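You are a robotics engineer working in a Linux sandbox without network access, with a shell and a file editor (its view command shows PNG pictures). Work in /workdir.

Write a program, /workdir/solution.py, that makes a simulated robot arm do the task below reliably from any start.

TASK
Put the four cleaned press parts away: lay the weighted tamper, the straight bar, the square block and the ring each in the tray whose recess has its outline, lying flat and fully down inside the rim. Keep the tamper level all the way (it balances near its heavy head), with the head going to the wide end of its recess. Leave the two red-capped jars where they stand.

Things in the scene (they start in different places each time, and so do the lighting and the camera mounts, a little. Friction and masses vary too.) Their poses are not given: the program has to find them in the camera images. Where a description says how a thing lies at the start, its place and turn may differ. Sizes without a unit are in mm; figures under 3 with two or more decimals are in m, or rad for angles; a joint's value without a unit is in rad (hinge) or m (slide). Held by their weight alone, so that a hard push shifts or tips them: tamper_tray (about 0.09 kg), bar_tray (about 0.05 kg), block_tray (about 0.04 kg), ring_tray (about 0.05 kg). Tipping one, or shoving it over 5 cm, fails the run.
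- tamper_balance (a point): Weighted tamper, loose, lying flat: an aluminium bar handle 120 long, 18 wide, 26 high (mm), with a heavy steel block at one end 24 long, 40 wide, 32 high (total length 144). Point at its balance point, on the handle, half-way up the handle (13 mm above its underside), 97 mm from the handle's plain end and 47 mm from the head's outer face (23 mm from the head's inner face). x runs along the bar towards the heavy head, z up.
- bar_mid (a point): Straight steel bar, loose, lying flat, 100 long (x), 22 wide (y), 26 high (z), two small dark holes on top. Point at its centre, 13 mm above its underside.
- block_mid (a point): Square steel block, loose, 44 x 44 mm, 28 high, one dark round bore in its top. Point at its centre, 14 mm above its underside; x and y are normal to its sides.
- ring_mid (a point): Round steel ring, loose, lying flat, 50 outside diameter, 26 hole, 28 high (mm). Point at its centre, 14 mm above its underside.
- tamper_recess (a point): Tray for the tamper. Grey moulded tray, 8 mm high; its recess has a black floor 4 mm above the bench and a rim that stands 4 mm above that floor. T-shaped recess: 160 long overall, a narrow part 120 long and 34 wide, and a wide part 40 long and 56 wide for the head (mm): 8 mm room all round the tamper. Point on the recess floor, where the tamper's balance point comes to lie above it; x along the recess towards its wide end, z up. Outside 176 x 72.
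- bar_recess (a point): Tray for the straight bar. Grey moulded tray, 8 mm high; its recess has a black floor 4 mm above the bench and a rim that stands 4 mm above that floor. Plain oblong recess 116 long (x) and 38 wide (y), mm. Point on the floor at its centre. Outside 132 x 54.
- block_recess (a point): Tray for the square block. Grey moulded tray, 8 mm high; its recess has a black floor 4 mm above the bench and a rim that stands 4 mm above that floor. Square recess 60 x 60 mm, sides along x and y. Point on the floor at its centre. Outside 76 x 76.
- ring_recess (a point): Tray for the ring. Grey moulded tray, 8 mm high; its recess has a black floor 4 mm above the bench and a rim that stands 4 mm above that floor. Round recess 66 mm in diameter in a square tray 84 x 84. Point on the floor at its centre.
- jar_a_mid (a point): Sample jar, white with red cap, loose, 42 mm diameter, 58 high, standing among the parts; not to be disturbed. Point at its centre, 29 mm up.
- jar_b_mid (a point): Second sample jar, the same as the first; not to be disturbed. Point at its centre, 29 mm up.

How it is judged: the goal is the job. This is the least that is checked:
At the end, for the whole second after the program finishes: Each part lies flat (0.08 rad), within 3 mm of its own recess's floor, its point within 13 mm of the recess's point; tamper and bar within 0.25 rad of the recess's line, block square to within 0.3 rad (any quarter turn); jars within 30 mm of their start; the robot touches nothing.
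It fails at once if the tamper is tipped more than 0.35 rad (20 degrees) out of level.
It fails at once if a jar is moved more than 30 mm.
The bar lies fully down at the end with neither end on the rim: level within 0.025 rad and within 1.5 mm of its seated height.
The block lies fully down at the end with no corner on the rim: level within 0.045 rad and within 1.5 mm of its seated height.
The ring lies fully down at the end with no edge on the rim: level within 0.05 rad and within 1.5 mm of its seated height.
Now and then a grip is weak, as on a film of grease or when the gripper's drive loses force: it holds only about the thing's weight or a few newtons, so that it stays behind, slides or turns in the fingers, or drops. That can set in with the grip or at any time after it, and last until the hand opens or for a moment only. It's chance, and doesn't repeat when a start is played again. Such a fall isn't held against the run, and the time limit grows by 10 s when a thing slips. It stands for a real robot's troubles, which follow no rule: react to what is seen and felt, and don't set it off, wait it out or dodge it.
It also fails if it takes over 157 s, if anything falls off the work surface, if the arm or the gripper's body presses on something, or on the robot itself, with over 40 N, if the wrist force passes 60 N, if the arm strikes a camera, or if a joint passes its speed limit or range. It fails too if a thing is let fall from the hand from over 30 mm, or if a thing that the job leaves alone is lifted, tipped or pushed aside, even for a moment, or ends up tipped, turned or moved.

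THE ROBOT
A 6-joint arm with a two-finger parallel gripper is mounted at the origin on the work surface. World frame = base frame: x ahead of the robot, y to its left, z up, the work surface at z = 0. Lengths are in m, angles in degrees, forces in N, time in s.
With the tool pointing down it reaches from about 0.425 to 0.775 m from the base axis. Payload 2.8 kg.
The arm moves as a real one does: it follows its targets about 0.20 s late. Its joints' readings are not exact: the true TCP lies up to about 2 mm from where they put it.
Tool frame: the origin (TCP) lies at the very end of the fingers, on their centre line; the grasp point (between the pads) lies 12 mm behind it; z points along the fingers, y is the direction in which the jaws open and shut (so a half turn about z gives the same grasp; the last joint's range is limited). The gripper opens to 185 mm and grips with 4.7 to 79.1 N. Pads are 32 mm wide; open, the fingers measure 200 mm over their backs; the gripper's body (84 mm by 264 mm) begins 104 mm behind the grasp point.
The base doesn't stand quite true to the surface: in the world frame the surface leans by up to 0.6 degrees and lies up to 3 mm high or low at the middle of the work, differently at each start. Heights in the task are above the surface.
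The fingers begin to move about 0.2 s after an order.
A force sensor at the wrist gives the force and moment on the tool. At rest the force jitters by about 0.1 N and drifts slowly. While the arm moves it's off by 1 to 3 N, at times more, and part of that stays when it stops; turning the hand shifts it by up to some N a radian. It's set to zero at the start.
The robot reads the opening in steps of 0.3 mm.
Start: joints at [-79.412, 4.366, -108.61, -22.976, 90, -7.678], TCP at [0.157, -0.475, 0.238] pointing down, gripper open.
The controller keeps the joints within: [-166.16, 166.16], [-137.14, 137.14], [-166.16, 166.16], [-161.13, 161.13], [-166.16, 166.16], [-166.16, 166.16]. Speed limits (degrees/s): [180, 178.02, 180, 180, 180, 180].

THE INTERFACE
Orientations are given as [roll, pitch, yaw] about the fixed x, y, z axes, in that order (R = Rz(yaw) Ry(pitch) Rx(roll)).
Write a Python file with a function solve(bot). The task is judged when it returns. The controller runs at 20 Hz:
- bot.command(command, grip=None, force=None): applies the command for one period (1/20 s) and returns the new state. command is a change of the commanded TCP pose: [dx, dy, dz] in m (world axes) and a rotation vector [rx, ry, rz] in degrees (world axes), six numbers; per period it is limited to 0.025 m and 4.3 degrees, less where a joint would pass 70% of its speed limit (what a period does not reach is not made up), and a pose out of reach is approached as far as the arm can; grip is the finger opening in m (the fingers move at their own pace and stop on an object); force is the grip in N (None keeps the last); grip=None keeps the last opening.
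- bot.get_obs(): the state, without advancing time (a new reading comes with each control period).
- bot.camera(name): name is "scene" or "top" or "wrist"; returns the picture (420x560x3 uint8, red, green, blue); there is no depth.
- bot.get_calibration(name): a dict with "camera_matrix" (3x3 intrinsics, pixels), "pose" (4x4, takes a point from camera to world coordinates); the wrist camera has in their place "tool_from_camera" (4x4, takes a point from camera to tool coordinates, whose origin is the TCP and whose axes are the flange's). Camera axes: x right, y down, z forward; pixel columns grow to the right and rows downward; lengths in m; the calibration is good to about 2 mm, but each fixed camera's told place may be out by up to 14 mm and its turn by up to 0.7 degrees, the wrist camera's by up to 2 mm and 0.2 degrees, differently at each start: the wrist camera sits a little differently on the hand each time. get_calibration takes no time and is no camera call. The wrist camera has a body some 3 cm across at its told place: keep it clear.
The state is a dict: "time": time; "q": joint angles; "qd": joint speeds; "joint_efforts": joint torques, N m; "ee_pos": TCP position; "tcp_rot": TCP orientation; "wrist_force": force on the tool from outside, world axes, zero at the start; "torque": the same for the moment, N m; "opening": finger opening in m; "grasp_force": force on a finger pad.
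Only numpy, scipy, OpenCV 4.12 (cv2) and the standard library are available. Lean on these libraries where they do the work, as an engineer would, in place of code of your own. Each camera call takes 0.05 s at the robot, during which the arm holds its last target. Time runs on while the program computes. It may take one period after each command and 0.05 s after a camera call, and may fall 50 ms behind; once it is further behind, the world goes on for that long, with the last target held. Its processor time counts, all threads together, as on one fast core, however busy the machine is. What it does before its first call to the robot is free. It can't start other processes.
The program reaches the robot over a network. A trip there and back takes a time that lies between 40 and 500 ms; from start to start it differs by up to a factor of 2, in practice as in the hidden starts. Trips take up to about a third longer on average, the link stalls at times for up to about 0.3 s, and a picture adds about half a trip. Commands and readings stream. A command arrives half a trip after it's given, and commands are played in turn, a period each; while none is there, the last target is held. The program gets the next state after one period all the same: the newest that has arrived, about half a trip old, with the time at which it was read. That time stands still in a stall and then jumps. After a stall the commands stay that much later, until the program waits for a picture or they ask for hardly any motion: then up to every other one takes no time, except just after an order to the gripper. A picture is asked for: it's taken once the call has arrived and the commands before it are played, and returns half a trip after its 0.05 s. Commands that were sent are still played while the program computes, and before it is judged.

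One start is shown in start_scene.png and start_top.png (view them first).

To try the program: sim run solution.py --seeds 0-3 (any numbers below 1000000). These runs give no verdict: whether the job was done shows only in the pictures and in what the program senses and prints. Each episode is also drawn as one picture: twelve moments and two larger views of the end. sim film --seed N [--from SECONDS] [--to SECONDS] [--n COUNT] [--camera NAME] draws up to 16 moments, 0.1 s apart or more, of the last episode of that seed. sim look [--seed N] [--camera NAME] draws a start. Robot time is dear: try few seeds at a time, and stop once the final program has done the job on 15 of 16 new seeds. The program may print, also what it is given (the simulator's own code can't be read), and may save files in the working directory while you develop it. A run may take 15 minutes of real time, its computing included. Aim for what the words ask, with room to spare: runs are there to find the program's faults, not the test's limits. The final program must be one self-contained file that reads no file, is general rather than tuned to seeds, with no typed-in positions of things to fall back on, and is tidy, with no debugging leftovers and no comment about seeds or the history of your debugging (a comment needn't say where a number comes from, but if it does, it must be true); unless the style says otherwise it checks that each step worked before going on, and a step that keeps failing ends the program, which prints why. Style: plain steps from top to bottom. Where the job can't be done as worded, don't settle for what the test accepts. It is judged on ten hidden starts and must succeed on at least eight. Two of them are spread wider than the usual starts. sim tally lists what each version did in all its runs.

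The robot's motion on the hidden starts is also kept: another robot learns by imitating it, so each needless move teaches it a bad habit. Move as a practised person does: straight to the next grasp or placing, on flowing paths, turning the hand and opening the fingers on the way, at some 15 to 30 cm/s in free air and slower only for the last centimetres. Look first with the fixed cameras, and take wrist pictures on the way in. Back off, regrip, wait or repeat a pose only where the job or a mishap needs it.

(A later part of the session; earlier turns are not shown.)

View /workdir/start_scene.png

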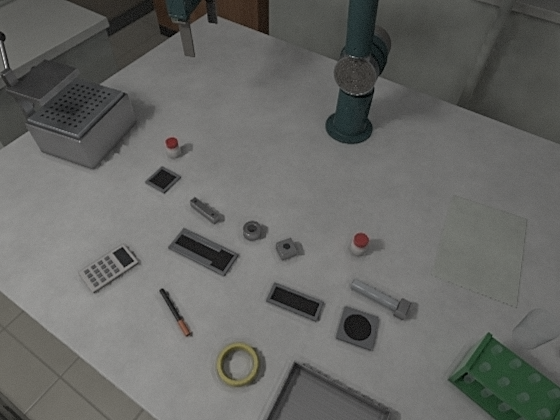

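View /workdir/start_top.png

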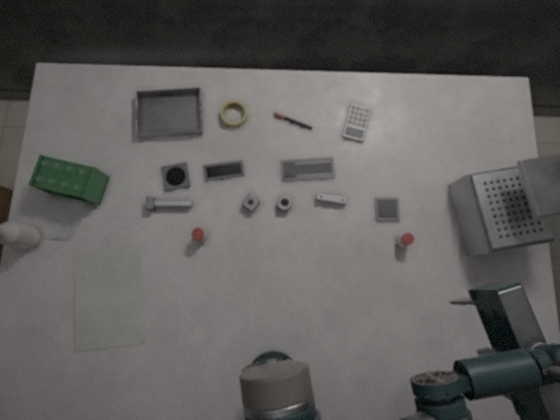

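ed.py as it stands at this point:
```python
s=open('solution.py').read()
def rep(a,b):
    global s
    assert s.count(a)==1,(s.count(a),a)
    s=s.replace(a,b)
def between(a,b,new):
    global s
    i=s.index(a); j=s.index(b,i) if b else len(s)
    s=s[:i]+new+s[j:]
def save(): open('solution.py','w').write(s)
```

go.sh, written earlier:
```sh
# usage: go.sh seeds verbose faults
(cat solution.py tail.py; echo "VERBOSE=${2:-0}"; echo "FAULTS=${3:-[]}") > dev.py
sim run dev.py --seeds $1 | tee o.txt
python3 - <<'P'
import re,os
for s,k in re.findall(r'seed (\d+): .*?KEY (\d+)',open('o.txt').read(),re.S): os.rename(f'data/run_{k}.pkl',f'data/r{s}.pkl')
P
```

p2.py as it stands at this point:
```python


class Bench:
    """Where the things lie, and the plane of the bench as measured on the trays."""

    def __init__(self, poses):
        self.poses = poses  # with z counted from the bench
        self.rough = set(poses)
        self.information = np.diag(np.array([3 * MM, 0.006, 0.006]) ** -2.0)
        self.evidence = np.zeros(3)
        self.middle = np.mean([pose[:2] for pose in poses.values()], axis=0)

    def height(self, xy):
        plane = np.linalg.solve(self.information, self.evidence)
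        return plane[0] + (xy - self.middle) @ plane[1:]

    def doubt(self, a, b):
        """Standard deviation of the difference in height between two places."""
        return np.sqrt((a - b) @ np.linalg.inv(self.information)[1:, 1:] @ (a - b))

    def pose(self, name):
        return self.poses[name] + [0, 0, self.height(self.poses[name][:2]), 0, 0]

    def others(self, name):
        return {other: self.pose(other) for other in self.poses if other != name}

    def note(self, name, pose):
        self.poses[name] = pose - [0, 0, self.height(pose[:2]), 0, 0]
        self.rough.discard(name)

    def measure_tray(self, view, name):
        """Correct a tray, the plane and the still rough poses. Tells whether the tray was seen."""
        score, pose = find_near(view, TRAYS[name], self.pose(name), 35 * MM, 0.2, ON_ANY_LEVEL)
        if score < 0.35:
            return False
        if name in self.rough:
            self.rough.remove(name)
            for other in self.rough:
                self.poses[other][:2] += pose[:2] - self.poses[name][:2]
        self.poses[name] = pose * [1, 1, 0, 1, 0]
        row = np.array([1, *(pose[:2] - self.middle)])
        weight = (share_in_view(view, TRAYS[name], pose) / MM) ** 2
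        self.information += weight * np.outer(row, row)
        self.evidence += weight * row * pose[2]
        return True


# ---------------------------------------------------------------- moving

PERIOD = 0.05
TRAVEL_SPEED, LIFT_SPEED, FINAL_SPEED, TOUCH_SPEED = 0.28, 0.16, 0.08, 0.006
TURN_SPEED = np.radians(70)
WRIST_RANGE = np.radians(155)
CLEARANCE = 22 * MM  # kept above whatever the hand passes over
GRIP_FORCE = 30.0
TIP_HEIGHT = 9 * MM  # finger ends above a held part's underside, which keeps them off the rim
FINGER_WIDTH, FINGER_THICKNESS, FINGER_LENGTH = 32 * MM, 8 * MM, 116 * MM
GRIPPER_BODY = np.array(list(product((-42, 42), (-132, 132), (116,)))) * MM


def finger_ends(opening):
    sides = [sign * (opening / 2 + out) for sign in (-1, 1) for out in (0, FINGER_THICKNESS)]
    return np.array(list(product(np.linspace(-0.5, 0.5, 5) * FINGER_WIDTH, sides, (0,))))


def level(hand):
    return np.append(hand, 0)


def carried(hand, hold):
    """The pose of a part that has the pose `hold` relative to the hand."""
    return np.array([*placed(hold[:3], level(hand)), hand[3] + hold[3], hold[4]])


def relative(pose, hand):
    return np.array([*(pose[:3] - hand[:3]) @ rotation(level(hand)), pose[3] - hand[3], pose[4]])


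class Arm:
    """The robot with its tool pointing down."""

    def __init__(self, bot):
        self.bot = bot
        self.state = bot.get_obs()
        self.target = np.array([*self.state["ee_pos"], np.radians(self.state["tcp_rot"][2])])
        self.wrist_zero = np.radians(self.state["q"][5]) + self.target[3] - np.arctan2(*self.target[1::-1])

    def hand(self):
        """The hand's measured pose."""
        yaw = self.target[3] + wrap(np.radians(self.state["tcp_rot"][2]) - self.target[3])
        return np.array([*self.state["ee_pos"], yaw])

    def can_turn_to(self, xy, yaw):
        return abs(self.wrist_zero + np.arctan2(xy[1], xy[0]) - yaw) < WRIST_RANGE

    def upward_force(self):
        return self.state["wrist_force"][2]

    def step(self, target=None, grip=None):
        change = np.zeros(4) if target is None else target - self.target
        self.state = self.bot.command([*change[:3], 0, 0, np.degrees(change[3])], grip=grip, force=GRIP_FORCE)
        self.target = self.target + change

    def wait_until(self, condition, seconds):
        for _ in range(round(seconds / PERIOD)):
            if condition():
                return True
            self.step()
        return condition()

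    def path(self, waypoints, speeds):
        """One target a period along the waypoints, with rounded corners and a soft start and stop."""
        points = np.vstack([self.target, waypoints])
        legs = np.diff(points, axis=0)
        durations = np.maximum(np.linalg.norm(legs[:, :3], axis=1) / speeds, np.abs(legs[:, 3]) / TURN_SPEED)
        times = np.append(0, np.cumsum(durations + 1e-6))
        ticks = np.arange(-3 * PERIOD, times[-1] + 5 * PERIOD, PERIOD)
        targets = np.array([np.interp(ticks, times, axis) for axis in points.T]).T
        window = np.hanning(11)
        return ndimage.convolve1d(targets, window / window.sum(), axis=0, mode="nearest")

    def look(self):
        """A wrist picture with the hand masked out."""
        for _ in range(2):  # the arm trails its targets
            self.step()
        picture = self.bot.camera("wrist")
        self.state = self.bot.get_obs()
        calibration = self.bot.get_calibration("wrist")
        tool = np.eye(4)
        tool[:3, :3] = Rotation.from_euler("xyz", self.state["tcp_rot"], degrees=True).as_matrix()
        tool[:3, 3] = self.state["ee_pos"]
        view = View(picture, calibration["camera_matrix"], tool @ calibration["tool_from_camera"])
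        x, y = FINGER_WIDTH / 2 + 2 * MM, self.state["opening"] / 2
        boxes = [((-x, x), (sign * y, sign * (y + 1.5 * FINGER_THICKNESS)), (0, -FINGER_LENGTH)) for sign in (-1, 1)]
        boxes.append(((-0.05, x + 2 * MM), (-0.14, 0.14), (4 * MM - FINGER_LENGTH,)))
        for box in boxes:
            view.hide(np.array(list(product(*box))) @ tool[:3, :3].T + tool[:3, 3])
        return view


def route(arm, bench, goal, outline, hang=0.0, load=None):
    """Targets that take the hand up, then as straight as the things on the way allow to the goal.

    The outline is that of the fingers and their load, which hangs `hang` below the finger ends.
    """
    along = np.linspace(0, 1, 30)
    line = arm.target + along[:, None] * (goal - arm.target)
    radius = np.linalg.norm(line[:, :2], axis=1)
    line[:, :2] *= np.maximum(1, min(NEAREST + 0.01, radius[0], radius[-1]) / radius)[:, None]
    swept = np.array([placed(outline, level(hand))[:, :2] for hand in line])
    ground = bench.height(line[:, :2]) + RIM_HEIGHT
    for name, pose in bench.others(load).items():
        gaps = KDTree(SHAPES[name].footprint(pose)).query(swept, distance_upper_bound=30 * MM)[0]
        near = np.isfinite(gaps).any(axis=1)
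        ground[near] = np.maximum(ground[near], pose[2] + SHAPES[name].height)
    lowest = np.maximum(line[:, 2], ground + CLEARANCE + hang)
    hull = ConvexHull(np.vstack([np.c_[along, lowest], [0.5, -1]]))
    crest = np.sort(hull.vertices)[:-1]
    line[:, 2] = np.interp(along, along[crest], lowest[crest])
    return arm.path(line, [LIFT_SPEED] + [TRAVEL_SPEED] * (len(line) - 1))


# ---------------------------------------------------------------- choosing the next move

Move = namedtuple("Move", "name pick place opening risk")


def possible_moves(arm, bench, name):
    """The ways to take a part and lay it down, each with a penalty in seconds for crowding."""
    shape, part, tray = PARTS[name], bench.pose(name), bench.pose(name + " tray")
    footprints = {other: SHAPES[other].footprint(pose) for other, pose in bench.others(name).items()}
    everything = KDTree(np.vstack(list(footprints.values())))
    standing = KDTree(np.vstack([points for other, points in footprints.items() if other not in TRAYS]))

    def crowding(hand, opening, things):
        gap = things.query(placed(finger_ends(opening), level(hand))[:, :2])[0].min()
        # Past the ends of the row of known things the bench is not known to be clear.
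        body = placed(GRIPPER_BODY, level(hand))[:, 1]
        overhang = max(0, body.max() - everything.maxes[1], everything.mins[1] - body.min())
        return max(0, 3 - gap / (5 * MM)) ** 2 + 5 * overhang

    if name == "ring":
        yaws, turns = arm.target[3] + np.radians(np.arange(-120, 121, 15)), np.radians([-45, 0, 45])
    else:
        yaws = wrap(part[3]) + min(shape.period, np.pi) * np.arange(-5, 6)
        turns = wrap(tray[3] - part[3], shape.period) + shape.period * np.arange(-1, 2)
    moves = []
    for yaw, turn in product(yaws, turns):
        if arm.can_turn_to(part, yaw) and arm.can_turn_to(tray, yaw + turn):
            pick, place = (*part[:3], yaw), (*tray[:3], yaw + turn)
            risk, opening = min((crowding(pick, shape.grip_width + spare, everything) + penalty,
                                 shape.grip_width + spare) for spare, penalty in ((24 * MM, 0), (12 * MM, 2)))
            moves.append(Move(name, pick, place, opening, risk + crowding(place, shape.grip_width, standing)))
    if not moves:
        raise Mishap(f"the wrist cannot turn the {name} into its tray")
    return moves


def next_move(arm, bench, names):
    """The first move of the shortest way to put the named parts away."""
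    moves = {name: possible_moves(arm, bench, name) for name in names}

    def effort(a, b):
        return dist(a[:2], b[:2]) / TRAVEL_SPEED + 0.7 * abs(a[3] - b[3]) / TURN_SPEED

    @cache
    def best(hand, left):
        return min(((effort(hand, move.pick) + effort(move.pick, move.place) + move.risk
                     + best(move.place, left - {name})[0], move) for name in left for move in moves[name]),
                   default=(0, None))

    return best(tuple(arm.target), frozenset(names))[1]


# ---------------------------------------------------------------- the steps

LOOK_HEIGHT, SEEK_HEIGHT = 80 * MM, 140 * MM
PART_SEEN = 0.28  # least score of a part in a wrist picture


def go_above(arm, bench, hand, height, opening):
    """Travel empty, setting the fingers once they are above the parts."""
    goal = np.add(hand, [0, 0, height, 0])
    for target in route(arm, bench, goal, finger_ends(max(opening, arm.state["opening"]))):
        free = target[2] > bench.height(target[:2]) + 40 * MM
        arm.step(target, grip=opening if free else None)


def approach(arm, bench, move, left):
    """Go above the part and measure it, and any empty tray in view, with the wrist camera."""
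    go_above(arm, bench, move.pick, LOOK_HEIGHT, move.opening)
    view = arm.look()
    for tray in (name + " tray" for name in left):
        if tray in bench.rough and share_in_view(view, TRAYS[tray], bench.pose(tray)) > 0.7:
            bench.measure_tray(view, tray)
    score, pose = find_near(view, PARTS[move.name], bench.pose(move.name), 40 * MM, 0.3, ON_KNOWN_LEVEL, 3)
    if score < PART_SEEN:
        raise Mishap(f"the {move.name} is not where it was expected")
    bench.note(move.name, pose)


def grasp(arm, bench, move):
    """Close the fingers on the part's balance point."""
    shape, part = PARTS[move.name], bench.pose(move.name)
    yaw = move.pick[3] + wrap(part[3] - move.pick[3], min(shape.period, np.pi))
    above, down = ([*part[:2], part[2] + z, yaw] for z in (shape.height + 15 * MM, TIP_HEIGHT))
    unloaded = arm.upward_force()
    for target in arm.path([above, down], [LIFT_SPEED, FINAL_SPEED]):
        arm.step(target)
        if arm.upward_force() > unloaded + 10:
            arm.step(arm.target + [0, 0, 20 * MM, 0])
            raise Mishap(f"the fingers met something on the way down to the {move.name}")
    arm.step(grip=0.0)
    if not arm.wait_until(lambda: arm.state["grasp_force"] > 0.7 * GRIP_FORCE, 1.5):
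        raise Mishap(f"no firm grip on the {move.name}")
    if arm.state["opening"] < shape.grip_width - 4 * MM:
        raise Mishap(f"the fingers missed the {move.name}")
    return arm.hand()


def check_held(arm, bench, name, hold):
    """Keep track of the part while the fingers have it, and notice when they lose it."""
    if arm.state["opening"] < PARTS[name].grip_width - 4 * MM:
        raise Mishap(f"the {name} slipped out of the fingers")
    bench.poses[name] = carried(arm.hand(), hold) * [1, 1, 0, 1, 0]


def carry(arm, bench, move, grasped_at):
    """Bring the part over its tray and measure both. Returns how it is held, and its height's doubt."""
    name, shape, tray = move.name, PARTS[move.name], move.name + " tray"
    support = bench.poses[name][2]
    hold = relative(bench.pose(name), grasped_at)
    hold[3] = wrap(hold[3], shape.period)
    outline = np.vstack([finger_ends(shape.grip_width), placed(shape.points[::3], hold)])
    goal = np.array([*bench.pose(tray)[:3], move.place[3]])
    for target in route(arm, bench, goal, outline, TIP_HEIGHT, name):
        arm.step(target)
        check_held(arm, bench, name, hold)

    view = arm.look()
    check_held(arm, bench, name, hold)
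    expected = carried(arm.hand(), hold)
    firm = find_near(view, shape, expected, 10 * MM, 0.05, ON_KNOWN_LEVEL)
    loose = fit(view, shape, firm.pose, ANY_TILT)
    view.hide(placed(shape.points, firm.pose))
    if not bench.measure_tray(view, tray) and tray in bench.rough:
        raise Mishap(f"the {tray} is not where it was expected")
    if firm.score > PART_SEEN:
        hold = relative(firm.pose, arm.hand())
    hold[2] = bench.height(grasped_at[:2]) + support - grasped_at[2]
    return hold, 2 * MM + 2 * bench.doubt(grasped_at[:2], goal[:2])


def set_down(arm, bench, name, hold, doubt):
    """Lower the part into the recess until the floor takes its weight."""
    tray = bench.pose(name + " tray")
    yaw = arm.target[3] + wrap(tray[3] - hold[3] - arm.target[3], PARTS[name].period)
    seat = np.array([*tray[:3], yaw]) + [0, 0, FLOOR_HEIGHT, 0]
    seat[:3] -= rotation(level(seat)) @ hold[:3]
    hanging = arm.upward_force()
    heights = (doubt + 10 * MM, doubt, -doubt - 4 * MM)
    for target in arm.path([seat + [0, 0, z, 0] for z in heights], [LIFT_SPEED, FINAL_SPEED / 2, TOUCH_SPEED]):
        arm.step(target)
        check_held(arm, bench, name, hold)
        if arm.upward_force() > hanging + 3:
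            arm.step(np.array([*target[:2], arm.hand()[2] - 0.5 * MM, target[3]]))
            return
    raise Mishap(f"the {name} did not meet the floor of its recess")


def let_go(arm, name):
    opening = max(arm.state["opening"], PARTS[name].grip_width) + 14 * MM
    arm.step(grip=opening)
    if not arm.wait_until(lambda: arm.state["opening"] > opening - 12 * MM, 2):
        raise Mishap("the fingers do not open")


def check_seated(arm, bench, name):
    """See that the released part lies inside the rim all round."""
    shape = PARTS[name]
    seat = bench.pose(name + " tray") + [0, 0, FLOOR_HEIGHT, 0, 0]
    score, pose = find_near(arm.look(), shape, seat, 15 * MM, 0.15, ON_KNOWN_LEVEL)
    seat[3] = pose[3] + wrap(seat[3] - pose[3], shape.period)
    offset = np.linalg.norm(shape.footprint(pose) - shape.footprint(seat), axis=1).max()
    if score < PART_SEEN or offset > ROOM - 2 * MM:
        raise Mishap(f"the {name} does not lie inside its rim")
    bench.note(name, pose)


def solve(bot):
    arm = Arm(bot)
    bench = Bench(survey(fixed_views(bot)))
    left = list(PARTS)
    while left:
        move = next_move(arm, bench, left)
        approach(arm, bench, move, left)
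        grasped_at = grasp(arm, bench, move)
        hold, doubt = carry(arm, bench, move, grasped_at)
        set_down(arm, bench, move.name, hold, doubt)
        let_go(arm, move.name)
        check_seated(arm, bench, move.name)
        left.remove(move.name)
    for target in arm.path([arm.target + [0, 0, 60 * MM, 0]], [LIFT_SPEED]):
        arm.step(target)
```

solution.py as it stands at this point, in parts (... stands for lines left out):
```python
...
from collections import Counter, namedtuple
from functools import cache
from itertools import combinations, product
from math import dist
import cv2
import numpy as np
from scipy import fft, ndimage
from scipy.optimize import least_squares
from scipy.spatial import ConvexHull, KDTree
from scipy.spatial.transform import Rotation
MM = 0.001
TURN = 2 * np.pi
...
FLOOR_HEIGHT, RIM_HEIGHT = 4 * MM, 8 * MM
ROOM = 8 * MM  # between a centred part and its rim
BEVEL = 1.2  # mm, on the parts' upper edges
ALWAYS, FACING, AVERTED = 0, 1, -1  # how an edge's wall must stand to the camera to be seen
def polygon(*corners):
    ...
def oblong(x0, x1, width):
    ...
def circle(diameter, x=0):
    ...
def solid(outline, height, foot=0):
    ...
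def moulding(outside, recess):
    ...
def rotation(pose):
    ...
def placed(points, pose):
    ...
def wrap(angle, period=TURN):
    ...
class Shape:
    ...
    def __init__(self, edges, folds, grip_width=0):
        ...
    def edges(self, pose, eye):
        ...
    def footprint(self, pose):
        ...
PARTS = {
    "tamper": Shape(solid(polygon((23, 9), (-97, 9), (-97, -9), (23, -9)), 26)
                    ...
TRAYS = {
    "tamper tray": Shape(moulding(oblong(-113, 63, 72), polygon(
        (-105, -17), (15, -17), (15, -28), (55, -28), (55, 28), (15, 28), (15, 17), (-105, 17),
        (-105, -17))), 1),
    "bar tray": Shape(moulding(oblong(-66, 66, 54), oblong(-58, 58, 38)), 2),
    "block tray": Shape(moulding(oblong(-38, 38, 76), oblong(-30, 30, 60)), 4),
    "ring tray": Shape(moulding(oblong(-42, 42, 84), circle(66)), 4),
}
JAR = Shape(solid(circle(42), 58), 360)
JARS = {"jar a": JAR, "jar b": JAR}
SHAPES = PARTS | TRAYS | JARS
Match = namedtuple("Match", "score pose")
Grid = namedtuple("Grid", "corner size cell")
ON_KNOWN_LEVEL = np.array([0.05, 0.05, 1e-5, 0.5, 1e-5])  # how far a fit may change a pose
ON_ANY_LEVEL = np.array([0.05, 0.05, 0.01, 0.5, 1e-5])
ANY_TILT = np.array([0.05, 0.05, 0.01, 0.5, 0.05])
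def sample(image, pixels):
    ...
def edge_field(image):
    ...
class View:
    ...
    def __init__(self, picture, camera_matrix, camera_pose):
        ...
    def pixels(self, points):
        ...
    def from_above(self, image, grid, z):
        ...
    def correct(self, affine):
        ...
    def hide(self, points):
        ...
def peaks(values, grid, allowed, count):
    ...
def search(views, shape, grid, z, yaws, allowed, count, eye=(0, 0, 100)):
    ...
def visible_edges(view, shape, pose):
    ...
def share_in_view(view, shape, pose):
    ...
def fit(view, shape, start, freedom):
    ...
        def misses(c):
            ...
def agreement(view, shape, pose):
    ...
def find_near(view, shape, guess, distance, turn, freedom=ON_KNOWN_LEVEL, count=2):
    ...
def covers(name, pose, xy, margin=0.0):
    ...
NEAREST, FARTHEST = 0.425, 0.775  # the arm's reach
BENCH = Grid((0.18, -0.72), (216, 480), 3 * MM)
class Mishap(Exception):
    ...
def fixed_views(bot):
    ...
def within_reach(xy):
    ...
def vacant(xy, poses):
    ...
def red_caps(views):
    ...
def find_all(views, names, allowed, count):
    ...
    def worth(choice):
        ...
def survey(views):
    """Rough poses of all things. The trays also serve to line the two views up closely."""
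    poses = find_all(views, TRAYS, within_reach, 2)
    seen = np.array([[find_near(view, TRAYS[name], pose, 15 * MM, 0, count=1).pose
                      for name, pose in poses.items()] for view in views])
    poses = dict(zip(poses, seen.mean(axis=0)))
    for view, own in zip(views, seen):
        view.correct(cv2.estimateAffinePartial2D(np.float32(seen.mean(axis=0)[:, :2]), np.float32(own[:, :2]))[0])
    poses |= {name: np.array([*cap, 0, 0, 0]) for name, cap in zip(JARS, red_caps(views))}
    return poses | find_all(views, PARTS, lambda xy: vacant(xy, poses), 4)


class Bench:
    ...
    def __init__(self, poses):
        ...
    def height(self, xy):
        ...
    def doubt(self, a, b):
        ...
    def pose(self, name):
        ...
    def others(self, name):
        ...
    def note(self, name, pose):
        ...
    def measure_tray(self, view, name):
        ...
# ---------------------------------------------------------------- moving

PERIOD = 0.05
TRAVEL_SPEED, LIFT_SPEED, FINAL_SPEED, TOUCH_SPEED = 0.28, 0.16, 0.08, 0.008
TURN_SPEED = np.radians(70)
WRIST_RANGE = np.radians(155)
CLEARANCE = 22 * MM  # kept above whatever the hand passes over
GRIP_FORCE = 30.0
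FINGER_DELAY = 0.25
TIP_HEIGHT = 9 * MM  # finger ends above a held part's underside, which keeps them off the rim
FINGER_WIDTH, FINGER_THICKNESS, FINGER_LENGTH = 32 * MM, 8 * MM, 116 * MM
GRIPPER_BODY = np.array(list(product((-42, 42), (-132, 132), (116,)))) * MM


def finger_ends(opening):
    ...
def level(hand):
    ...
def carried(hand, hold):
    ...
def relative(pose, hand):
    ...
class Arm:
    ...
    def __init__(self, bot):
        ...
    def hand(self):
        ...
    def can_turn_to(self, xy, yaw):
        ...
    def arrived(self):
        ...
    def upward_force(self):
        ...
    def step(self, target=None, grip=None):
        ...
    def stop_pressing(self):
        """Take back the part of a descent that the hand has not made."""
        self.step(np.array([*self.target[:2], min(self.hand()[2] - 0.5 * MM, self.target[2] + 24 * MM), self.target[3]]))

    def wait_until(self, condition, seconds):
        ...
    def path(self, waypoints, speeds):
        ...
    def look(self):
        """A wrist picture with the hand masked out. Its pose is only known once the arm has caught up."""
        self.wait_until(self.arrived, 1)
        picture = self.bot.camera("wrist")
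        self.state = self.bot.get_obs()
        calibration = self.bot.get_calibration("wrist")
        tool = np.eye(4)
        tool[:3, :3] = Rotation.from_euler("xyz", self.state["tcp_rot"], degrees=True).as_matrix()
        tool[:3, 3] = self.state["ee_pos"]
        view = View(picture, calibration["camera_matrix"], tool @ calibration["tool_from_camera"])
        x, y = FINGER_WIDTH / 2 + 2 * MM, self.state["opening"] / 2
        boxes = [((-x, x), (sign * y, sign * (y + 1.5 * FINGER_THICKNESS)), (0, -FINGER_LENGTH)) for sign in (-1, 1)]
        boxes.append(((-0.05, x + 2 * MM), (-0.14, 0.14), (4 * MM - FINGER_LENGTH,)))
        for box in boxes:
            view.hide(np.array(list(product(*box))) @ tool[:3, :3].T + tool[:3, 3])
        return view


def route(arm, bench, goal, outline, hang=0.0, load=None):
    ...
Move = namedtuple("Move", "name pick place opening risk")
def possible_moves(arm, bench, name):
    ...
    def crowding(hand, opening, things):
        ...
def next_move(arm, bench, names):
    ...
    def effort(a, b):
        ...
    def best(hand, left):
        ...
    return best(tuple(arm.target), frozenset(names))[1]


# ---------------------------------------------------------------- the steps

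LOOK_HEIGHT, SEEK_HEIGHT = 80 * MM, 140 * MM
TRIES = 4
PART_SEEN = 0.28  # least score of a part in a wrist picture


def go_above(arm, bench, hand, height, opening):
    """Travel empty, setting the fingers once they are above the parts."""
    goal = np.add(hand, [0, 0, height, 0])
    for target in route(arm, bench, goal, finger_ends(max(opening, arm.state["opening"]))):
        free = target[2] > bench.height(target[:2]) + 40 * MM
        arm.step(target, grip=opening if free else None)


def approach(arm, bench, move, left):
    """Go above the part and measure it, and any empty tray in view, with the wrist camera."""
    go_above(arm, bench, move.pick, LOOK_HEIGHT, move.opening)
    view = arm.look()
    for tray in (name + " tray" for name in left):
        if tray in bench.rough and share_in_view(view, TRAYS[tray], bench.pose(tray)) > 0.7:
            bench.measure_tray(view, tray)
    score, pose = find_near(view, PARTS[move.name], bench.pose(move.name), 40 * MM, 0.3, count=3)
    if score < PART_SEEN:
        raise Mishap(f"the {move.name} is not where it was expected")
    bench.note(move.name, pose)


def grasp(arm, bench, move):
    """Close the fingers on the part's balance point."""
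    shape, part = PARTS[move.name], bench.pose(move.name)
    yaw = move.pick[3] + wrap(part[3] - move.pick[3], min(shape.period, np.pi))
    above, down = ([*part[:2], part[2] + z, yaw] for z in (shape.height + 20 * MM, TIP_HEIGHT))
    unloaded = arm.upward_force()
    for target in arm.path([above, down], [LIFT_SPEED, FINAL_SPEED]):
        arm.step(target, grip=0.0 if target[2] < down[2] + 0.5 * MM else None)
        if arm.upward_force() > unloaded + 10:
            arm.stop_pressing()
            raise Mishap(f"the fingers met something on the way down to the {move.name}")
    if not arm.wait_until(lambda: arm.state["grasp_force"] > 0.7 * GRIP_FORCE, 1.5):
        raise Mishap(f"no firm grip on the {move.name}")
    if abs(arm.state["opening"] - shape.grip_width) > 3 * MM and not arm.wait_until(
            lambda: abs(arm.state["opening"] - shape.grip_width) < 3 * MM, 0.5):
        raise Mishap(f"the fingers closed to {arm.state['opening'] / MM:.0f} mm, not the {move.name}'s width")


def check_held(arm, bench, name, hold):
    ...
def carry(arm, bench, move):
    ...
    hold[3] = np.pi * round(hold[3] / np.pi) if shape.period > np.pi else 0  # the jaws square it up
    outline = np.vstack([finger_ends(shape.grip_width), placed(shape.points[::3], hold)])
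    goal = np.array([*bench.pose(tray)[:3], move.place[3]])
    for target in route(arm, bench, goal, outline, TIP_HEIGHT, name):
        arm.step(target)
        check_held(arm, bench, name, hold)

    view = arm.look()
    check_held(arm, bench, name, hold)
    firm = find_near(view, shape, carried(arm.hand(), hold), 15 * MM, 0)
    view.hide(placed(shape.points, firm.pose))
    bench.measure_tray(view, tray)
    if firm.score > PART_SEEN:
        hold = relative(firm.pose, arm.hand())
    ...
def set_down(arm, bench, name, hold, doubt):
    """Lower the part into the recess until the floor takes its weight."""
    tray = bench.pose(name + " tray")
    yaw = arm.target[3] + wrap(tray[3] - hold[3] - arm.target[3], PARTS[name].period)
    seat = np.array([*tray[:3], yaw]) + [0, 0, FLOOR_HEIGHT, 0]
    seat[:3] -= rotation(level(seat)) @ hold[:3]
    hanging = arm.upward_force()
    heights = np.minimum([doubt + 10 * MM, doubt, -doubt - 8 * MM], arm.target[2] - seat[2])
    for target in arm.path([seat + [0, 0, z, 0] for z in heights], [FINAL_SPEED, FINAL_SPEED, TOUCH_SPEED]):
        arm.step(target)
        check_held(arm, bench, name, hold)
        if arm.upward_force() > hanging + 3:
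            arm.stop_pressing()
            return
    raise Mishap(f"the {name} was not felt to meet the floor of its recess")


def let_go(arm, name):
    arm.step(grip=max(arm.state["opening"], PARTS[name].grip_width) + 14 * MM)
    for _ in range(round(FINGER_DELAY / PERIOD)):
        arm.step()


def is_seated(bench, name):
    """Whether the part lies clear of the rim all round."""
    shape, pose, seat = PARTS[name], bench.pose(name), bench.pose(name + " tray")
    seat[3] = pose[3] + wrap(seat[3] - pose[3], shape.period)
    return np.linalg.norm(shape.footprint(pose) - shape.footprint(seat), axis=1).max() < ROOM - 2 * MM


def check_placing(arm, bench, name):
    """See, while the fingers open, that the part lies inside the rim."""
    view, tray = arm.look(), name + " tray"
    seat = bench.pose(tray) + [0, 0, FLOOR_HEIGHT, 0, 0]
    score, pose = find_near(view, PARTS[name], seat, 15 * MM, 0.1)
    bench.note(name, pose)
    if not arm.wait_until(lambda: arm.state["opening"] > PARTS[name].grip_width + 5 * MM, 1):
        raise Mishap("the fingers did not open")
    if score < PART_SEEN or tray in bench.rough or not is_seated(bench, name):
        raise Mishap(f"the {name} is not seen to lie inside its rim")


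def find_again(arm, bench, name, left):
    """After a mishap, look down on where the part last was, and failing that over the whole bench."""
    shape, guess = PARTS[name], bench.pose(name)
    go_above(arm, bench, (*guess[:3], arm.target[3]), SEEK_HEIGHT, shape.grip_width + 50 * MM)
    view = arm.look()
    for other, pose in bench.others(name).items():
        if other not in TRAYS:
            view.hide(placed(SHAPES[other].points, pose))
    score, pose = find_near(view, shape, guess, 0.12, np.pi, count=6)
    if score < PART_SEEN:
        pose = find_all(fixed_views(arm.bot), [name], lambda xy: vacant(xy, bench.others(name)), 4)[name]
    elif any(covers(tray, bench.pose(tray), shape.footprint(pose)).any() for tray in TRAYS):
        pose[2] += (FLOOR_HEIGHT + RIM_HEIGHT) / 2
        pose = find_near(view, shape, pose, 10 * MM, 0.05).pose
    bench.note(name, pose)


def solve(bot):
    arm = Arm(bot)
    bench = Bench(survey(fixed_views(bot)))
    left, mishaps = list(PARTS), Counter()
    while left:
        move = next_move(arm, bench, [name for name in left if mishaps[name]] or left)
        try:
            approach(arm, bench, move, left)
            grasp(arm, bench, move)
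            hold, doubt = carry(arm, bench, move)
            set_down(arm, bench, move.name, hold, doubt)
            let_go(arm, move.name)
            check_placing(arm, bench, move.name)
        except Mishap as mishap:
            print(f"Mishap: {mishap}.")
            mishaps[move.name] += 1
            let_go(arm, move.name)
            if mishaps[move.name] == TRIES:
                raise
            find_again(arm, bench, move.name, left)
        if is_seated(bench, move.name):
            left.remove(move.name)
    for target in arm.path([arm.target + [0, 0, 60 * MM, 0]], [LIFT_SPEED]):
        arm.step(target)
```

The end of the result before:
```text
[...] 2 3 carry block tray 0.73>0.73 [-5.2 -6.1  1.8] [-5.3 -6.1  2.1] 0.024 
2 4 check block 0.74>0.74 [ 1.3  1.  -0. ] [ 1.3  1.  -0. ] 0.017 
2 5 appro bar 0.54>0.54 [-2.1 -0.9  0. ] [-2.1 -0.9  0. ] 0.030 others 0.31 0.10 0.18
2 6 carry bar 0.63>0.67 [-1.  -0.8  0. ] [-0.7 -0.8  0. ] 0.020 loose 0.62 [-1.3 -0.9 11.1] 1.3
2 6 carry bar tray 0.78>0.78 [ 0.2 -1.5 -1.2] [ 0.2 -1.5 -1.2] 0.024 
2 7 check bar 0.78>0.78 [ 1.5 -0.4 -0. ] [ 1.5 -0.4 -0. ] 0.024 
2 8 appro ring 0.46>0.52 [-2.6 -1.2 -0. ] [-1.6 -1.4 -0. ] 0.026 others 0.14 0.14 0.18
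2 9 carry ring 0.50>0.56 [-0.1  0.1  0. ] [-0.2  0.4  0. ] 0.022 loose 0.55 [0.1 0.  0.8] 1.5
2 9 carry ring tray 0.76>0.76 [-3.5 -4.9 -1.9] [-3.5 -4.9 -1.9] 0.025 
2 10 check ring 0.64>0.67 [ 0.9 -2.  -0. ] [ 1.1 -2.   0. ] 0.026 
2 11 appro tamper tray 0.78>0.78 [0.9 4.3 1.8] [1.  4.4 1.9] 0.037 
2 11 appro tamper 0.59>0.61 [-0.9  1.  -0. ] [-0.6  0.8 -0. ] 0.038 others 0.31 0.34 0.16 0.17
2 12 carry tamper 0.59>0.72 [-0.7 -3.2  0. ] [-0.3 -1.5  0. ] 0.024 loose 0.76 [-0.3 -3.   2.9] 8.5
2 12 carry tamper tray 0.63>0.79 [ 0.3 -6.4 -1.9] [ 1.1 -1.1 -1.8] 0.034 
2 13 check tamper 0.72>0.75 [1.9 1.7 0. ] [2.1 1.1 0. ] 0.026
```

```bash
cd /workdir; python3 - <<'E'
from ed import *
rep("GRIP_FORCE = 30.0","GRIP_FORCE = 20.0")
rep("PART_SEEN = 0.28  # least score of a part in a wrist picture","PART_SEEN, PART_SURE = 0.32, 0.45  # scores of a part in a wrist picture")
between('def approach','def grasp(','''def measure_empty_trays(bench, view, left):
    for tray in (name + " tray" for name in left):
        if share_in_view(view, TRAYS[tray], bench.pose(tray)) > 0.6:
            bench.measure_tray(view, tray)


def approach(arm, bench, move, left):
    """Go above the part and measure it, and any empty tray in view, with the wrist camera."""
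    go_above(arm, bench, move.pick, LOOK_HEIGHT, move.opening)
    view = arm.look()
    measure_empty_trays(bench, view, left)
    guess = bench.pose(move.name)
    score, pose = find_near(view, PARTS[move.name], guess, 40 * MM, 0.3, count=3)
    if score < PART_SURE and move.name in bench.rough:
        # The fixed cameras may have mixed up two parts, or the ends of one.
        for name in bench.rough.intersection(left):
            rival = find_near(view, PARTS[name], guess, 70 * MM, np.pi)
            if rival.score > max(score + 0.1, PART_SEEN) and covers(name, rival.pose, guess[:2], 15 * MM).all():
                bench.poses[move.name] = bench.poses[name]
                bench.note(name, rival.pose)
                raise Mishap(f"the {move.name} does not lie as the fixed cameras showed it")
    if score < PART_SEEN:
        raise Mishap(f"the {move.name} is not where it was expected")
    bench.note(move.name, pose)


''')
rep('''    if abs(arm.state["opening"] - shape.grip_width) > 3 * MM and not arm.wait_until(
            lambda: abs''','''    if not arm.wait_until(lambda: abs''')
rep('''        if arm.upward_force() > hanging + 3:
''','''        # A part that has sagged in the fingers touches early, and is eased level first.
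        early = arm.hand()[2] > seat[2] + doubt + 2 * MM
        if arm.upward_force() > hanging + (10 if early else 3):
''')
rep('max(arm.state["opening"], PARTS[name].grip_width) + 14 * MM','max(arm.state["opening"] + 6 * MM, PARTS[name].grip_width + 14 * MM)')
rep('''        self.wait_until(self.arrived, 1)
''','''        if not self.wait_until(self.arrived, 1.5):  # at the end of its reach
            self.target = self.hand()
''')
rep('''        self.step(np.array([*self.target[:2], min(self.hand()[2] - 0.5 * MM, self.target[2] + 24 * MM), self.target[3]]))
''','''        excess = self.hand()[2] - 0.5 * MM - self.target[2]
        self.step(self.target + [0, 0, np.clip(excess, 0, 24 * MM), 0])
''')
rep('''    return np.linalg.norm(shape.footprint(pose) - shape.footprint(seat), axis=1).max() < ROOM - 2 * MM
''','''    offset = np.linalg.norm(shape.footprint(pose) - shape.footprint(seat), axis=1).max()
    return offset < ROOM - 2 * MM and name + " tray" not in bench.rough
''')
rep(" or tray in bench.rough or not"," or not")
rep('''    view, tray = arm.look(), name + " tray"
    seat = bench.pose(tray) +''','''    view = arm.look()
    seat = bench.pose(name + " tray") +''')
between('    score, pose = find_near(view, shape, guess, 0.12',None,'''    score, pose = find_near(view, shape, guess, 0.12, np.pi, count=6)
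    if any(covers(tray, bench.pose(tray), shape.footprint(pose)).any() for tray in TRAYS):
        raised = pose + [0, 0, (FLOOR_HEIGHT + RIM_HEIGHT) / 2, 0, 0]
        score, pose = find_near(view, shape, raised, 10 * MM, 0.05)
    if score > PART_SEEN:
        view.hide(placed(shape.points, pose))
    else:
        pose = find_all(fixed_views(arm.bot), [name], lambda xy: vacant(xy, bench.others(name)), 6)[name]
        pose[2] = bench.height(pose[:2])
    bench.note(name, pose)
    measure_empty_trays(bench, view, left)


def map_bench(bot):
    for tries_left in reversed(range(TRIES)):
        try:
            return Bench(survey(fixed_views(bot)))
        except Mishap:
            if not tries_left:
                raise


def put_parts_away(arm, bench):
    left, mishaps = list(PARTS), Counter()
    while left:
        move = next_move(arm, bench, [name for name in left if mishaps[name]] or left)
        try:
            approach(arm, bench, move, left)
            grasp(arm, bench, move)
            hold, doubt = carry(arm, bench, move)
            set_down(arm, bench, move.name, hold, doubt)
            let_go(arm, move.name)
            check_placing(arm, bench, move.name)
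        except Mishap as mishap:
            mishaps[move.name] += 1
            print(f"Try {mishaps[move.name]} of {TRIES} failed: {mishap}.")
            let_go(arm, move.name)
            if mishaps[move.name] == TRIES:
                raise
            find_again(arm, bench, move.name, left)
        if is_seated(bench, move.name):
            left.remove(move.name)


def solve(bot):
    arm = Arm(bot)
    try:
        put_parts_away(arm, map_bench(bot))
    except Mishap as mishap:
        print(f"Giving up: {mishap}.")
        return
    for target in arm.path([arm.target + [0, 0, 50 * MM, 0]], [LIFT_SPEED]):
        arm.step(target)
    print("All four parts lie in their trays.")
''')
rep('''    shape, guess = PARTS[name], bench.pose(name)
''','''    shape, guess = PARTS[name], bench.pose(name)
    guess[2] = bench.height(guess[:2])
''')
rep("vacant(xy, poses), 4)","vacant(xy, poses), 6)")
save()
E
bash go.sh 3-4 0 "[('carry bar',22),('carry tamper',20),('carry ring',3),('carry block',24)]"
```

```text
seed 3: ran (41.36 s, 2.34 s of it while the program computed)
  peaks (forces smoothed over 0.04 s; joint_speed as a share of its limit): {'wrist_N': 11.94, 'joint_speed': 0.35}
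  printed:
    1.8 approach block yaw [-73.8 -89. ] risk 0.8
      INJECT drop carry block
    Try 1 of 4 failed: the block slipped out of the fingers.
    9.5 approach block yaw [-73.8 -89. ] risk 0.1
       touch err 3.1 doubt 5.0 hold [ -0.9   0.  -10.3] [-1.  0.]
    17.4 approach tamper yaw [-52.  -88.2] risk 0.3
      INJECT drop carry tamper
    Try 1 of 4 failed: the tamper slipped out of the fingers.
    24.9 approach tamper yaw [-59.2 -88.2] risk 0.0
    Try 2 of 4 failed: the fingers closed to 26 mm, not the tamper's width.
    30.4 approach tamper yaw [-62.4 -88.2] risk 0.0
    Try 3 of 4 failed: the fingers closed to 26 mm, not the tamper's width.
    36.0 approach tamper yaw [-61.5 -88.2] risk 0.0
    Try 4 of 4 failed: the fingers closed to 26 mm, not the tamper's width.
    Giving up: the fingers closed to 26 mm, not the tamper's width.
    KEY 760699
seed 4: ran (58.12 s, 1.79 s of it while the program computed)
  peaks (forces smoothed over 0.04 s; joint_speed as a share of its limit): {'wrist_N': 31.73, 'joint_speed': 0.34}
  printed:
    1.6 approach block yaw [-118.3  -91.3] risk 0.0
      INJECT drop carry block
    Try 1 of 4 failed: the block slipped out of the fingers.
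    10.9 approach block yaw [-87.8 -90.8] risk 6.4
       touch err 1.8 doubt 8.1 hold [  0.6   0.6 -10.2] [-1.2  0. ]
    17.3 approach bar yaw [-96.8 -97.5] risk 0.8
      INJECT drop carry bar
    Try 1 of 4 failed: the bar slipped out of the fingers.
    24.8 approach bar yaw [-94.4 -97.5] risk 0.0
       touch err -0.5 doubt 5.6 hold [  0.    0.3 -10.5] [-0.4 -0. ]
    32.8 approach ring yaw [-97. -97.] risk 0.7
      INJECT drop carry ring
       touch err 13.7 doubt 6.3 hold [  3.5  -0.9 -10.5] [ 0.5 -0. ]
    42.2 approach tamper yaw [-69.1 -99.8] risk 0.0
      INJECT drop carry tamper
    Try 1 of 4 failed: the tamper slipped out of the fingers.
    49.3 approach tamper yaw [-84.  -99.4] risk 0.0
       touch err 5.8 doubt 8.4 hold [  0.5  -0.2 -10.3] [180.1   0. ]
    All four parts lie in their trays.
    KEY 727239
seed 3 drawn, picture: /workdir/pics/film_25_3.png
seed 4 drawn, picture: /workdir/pics/film_25_4.png
2 run
```

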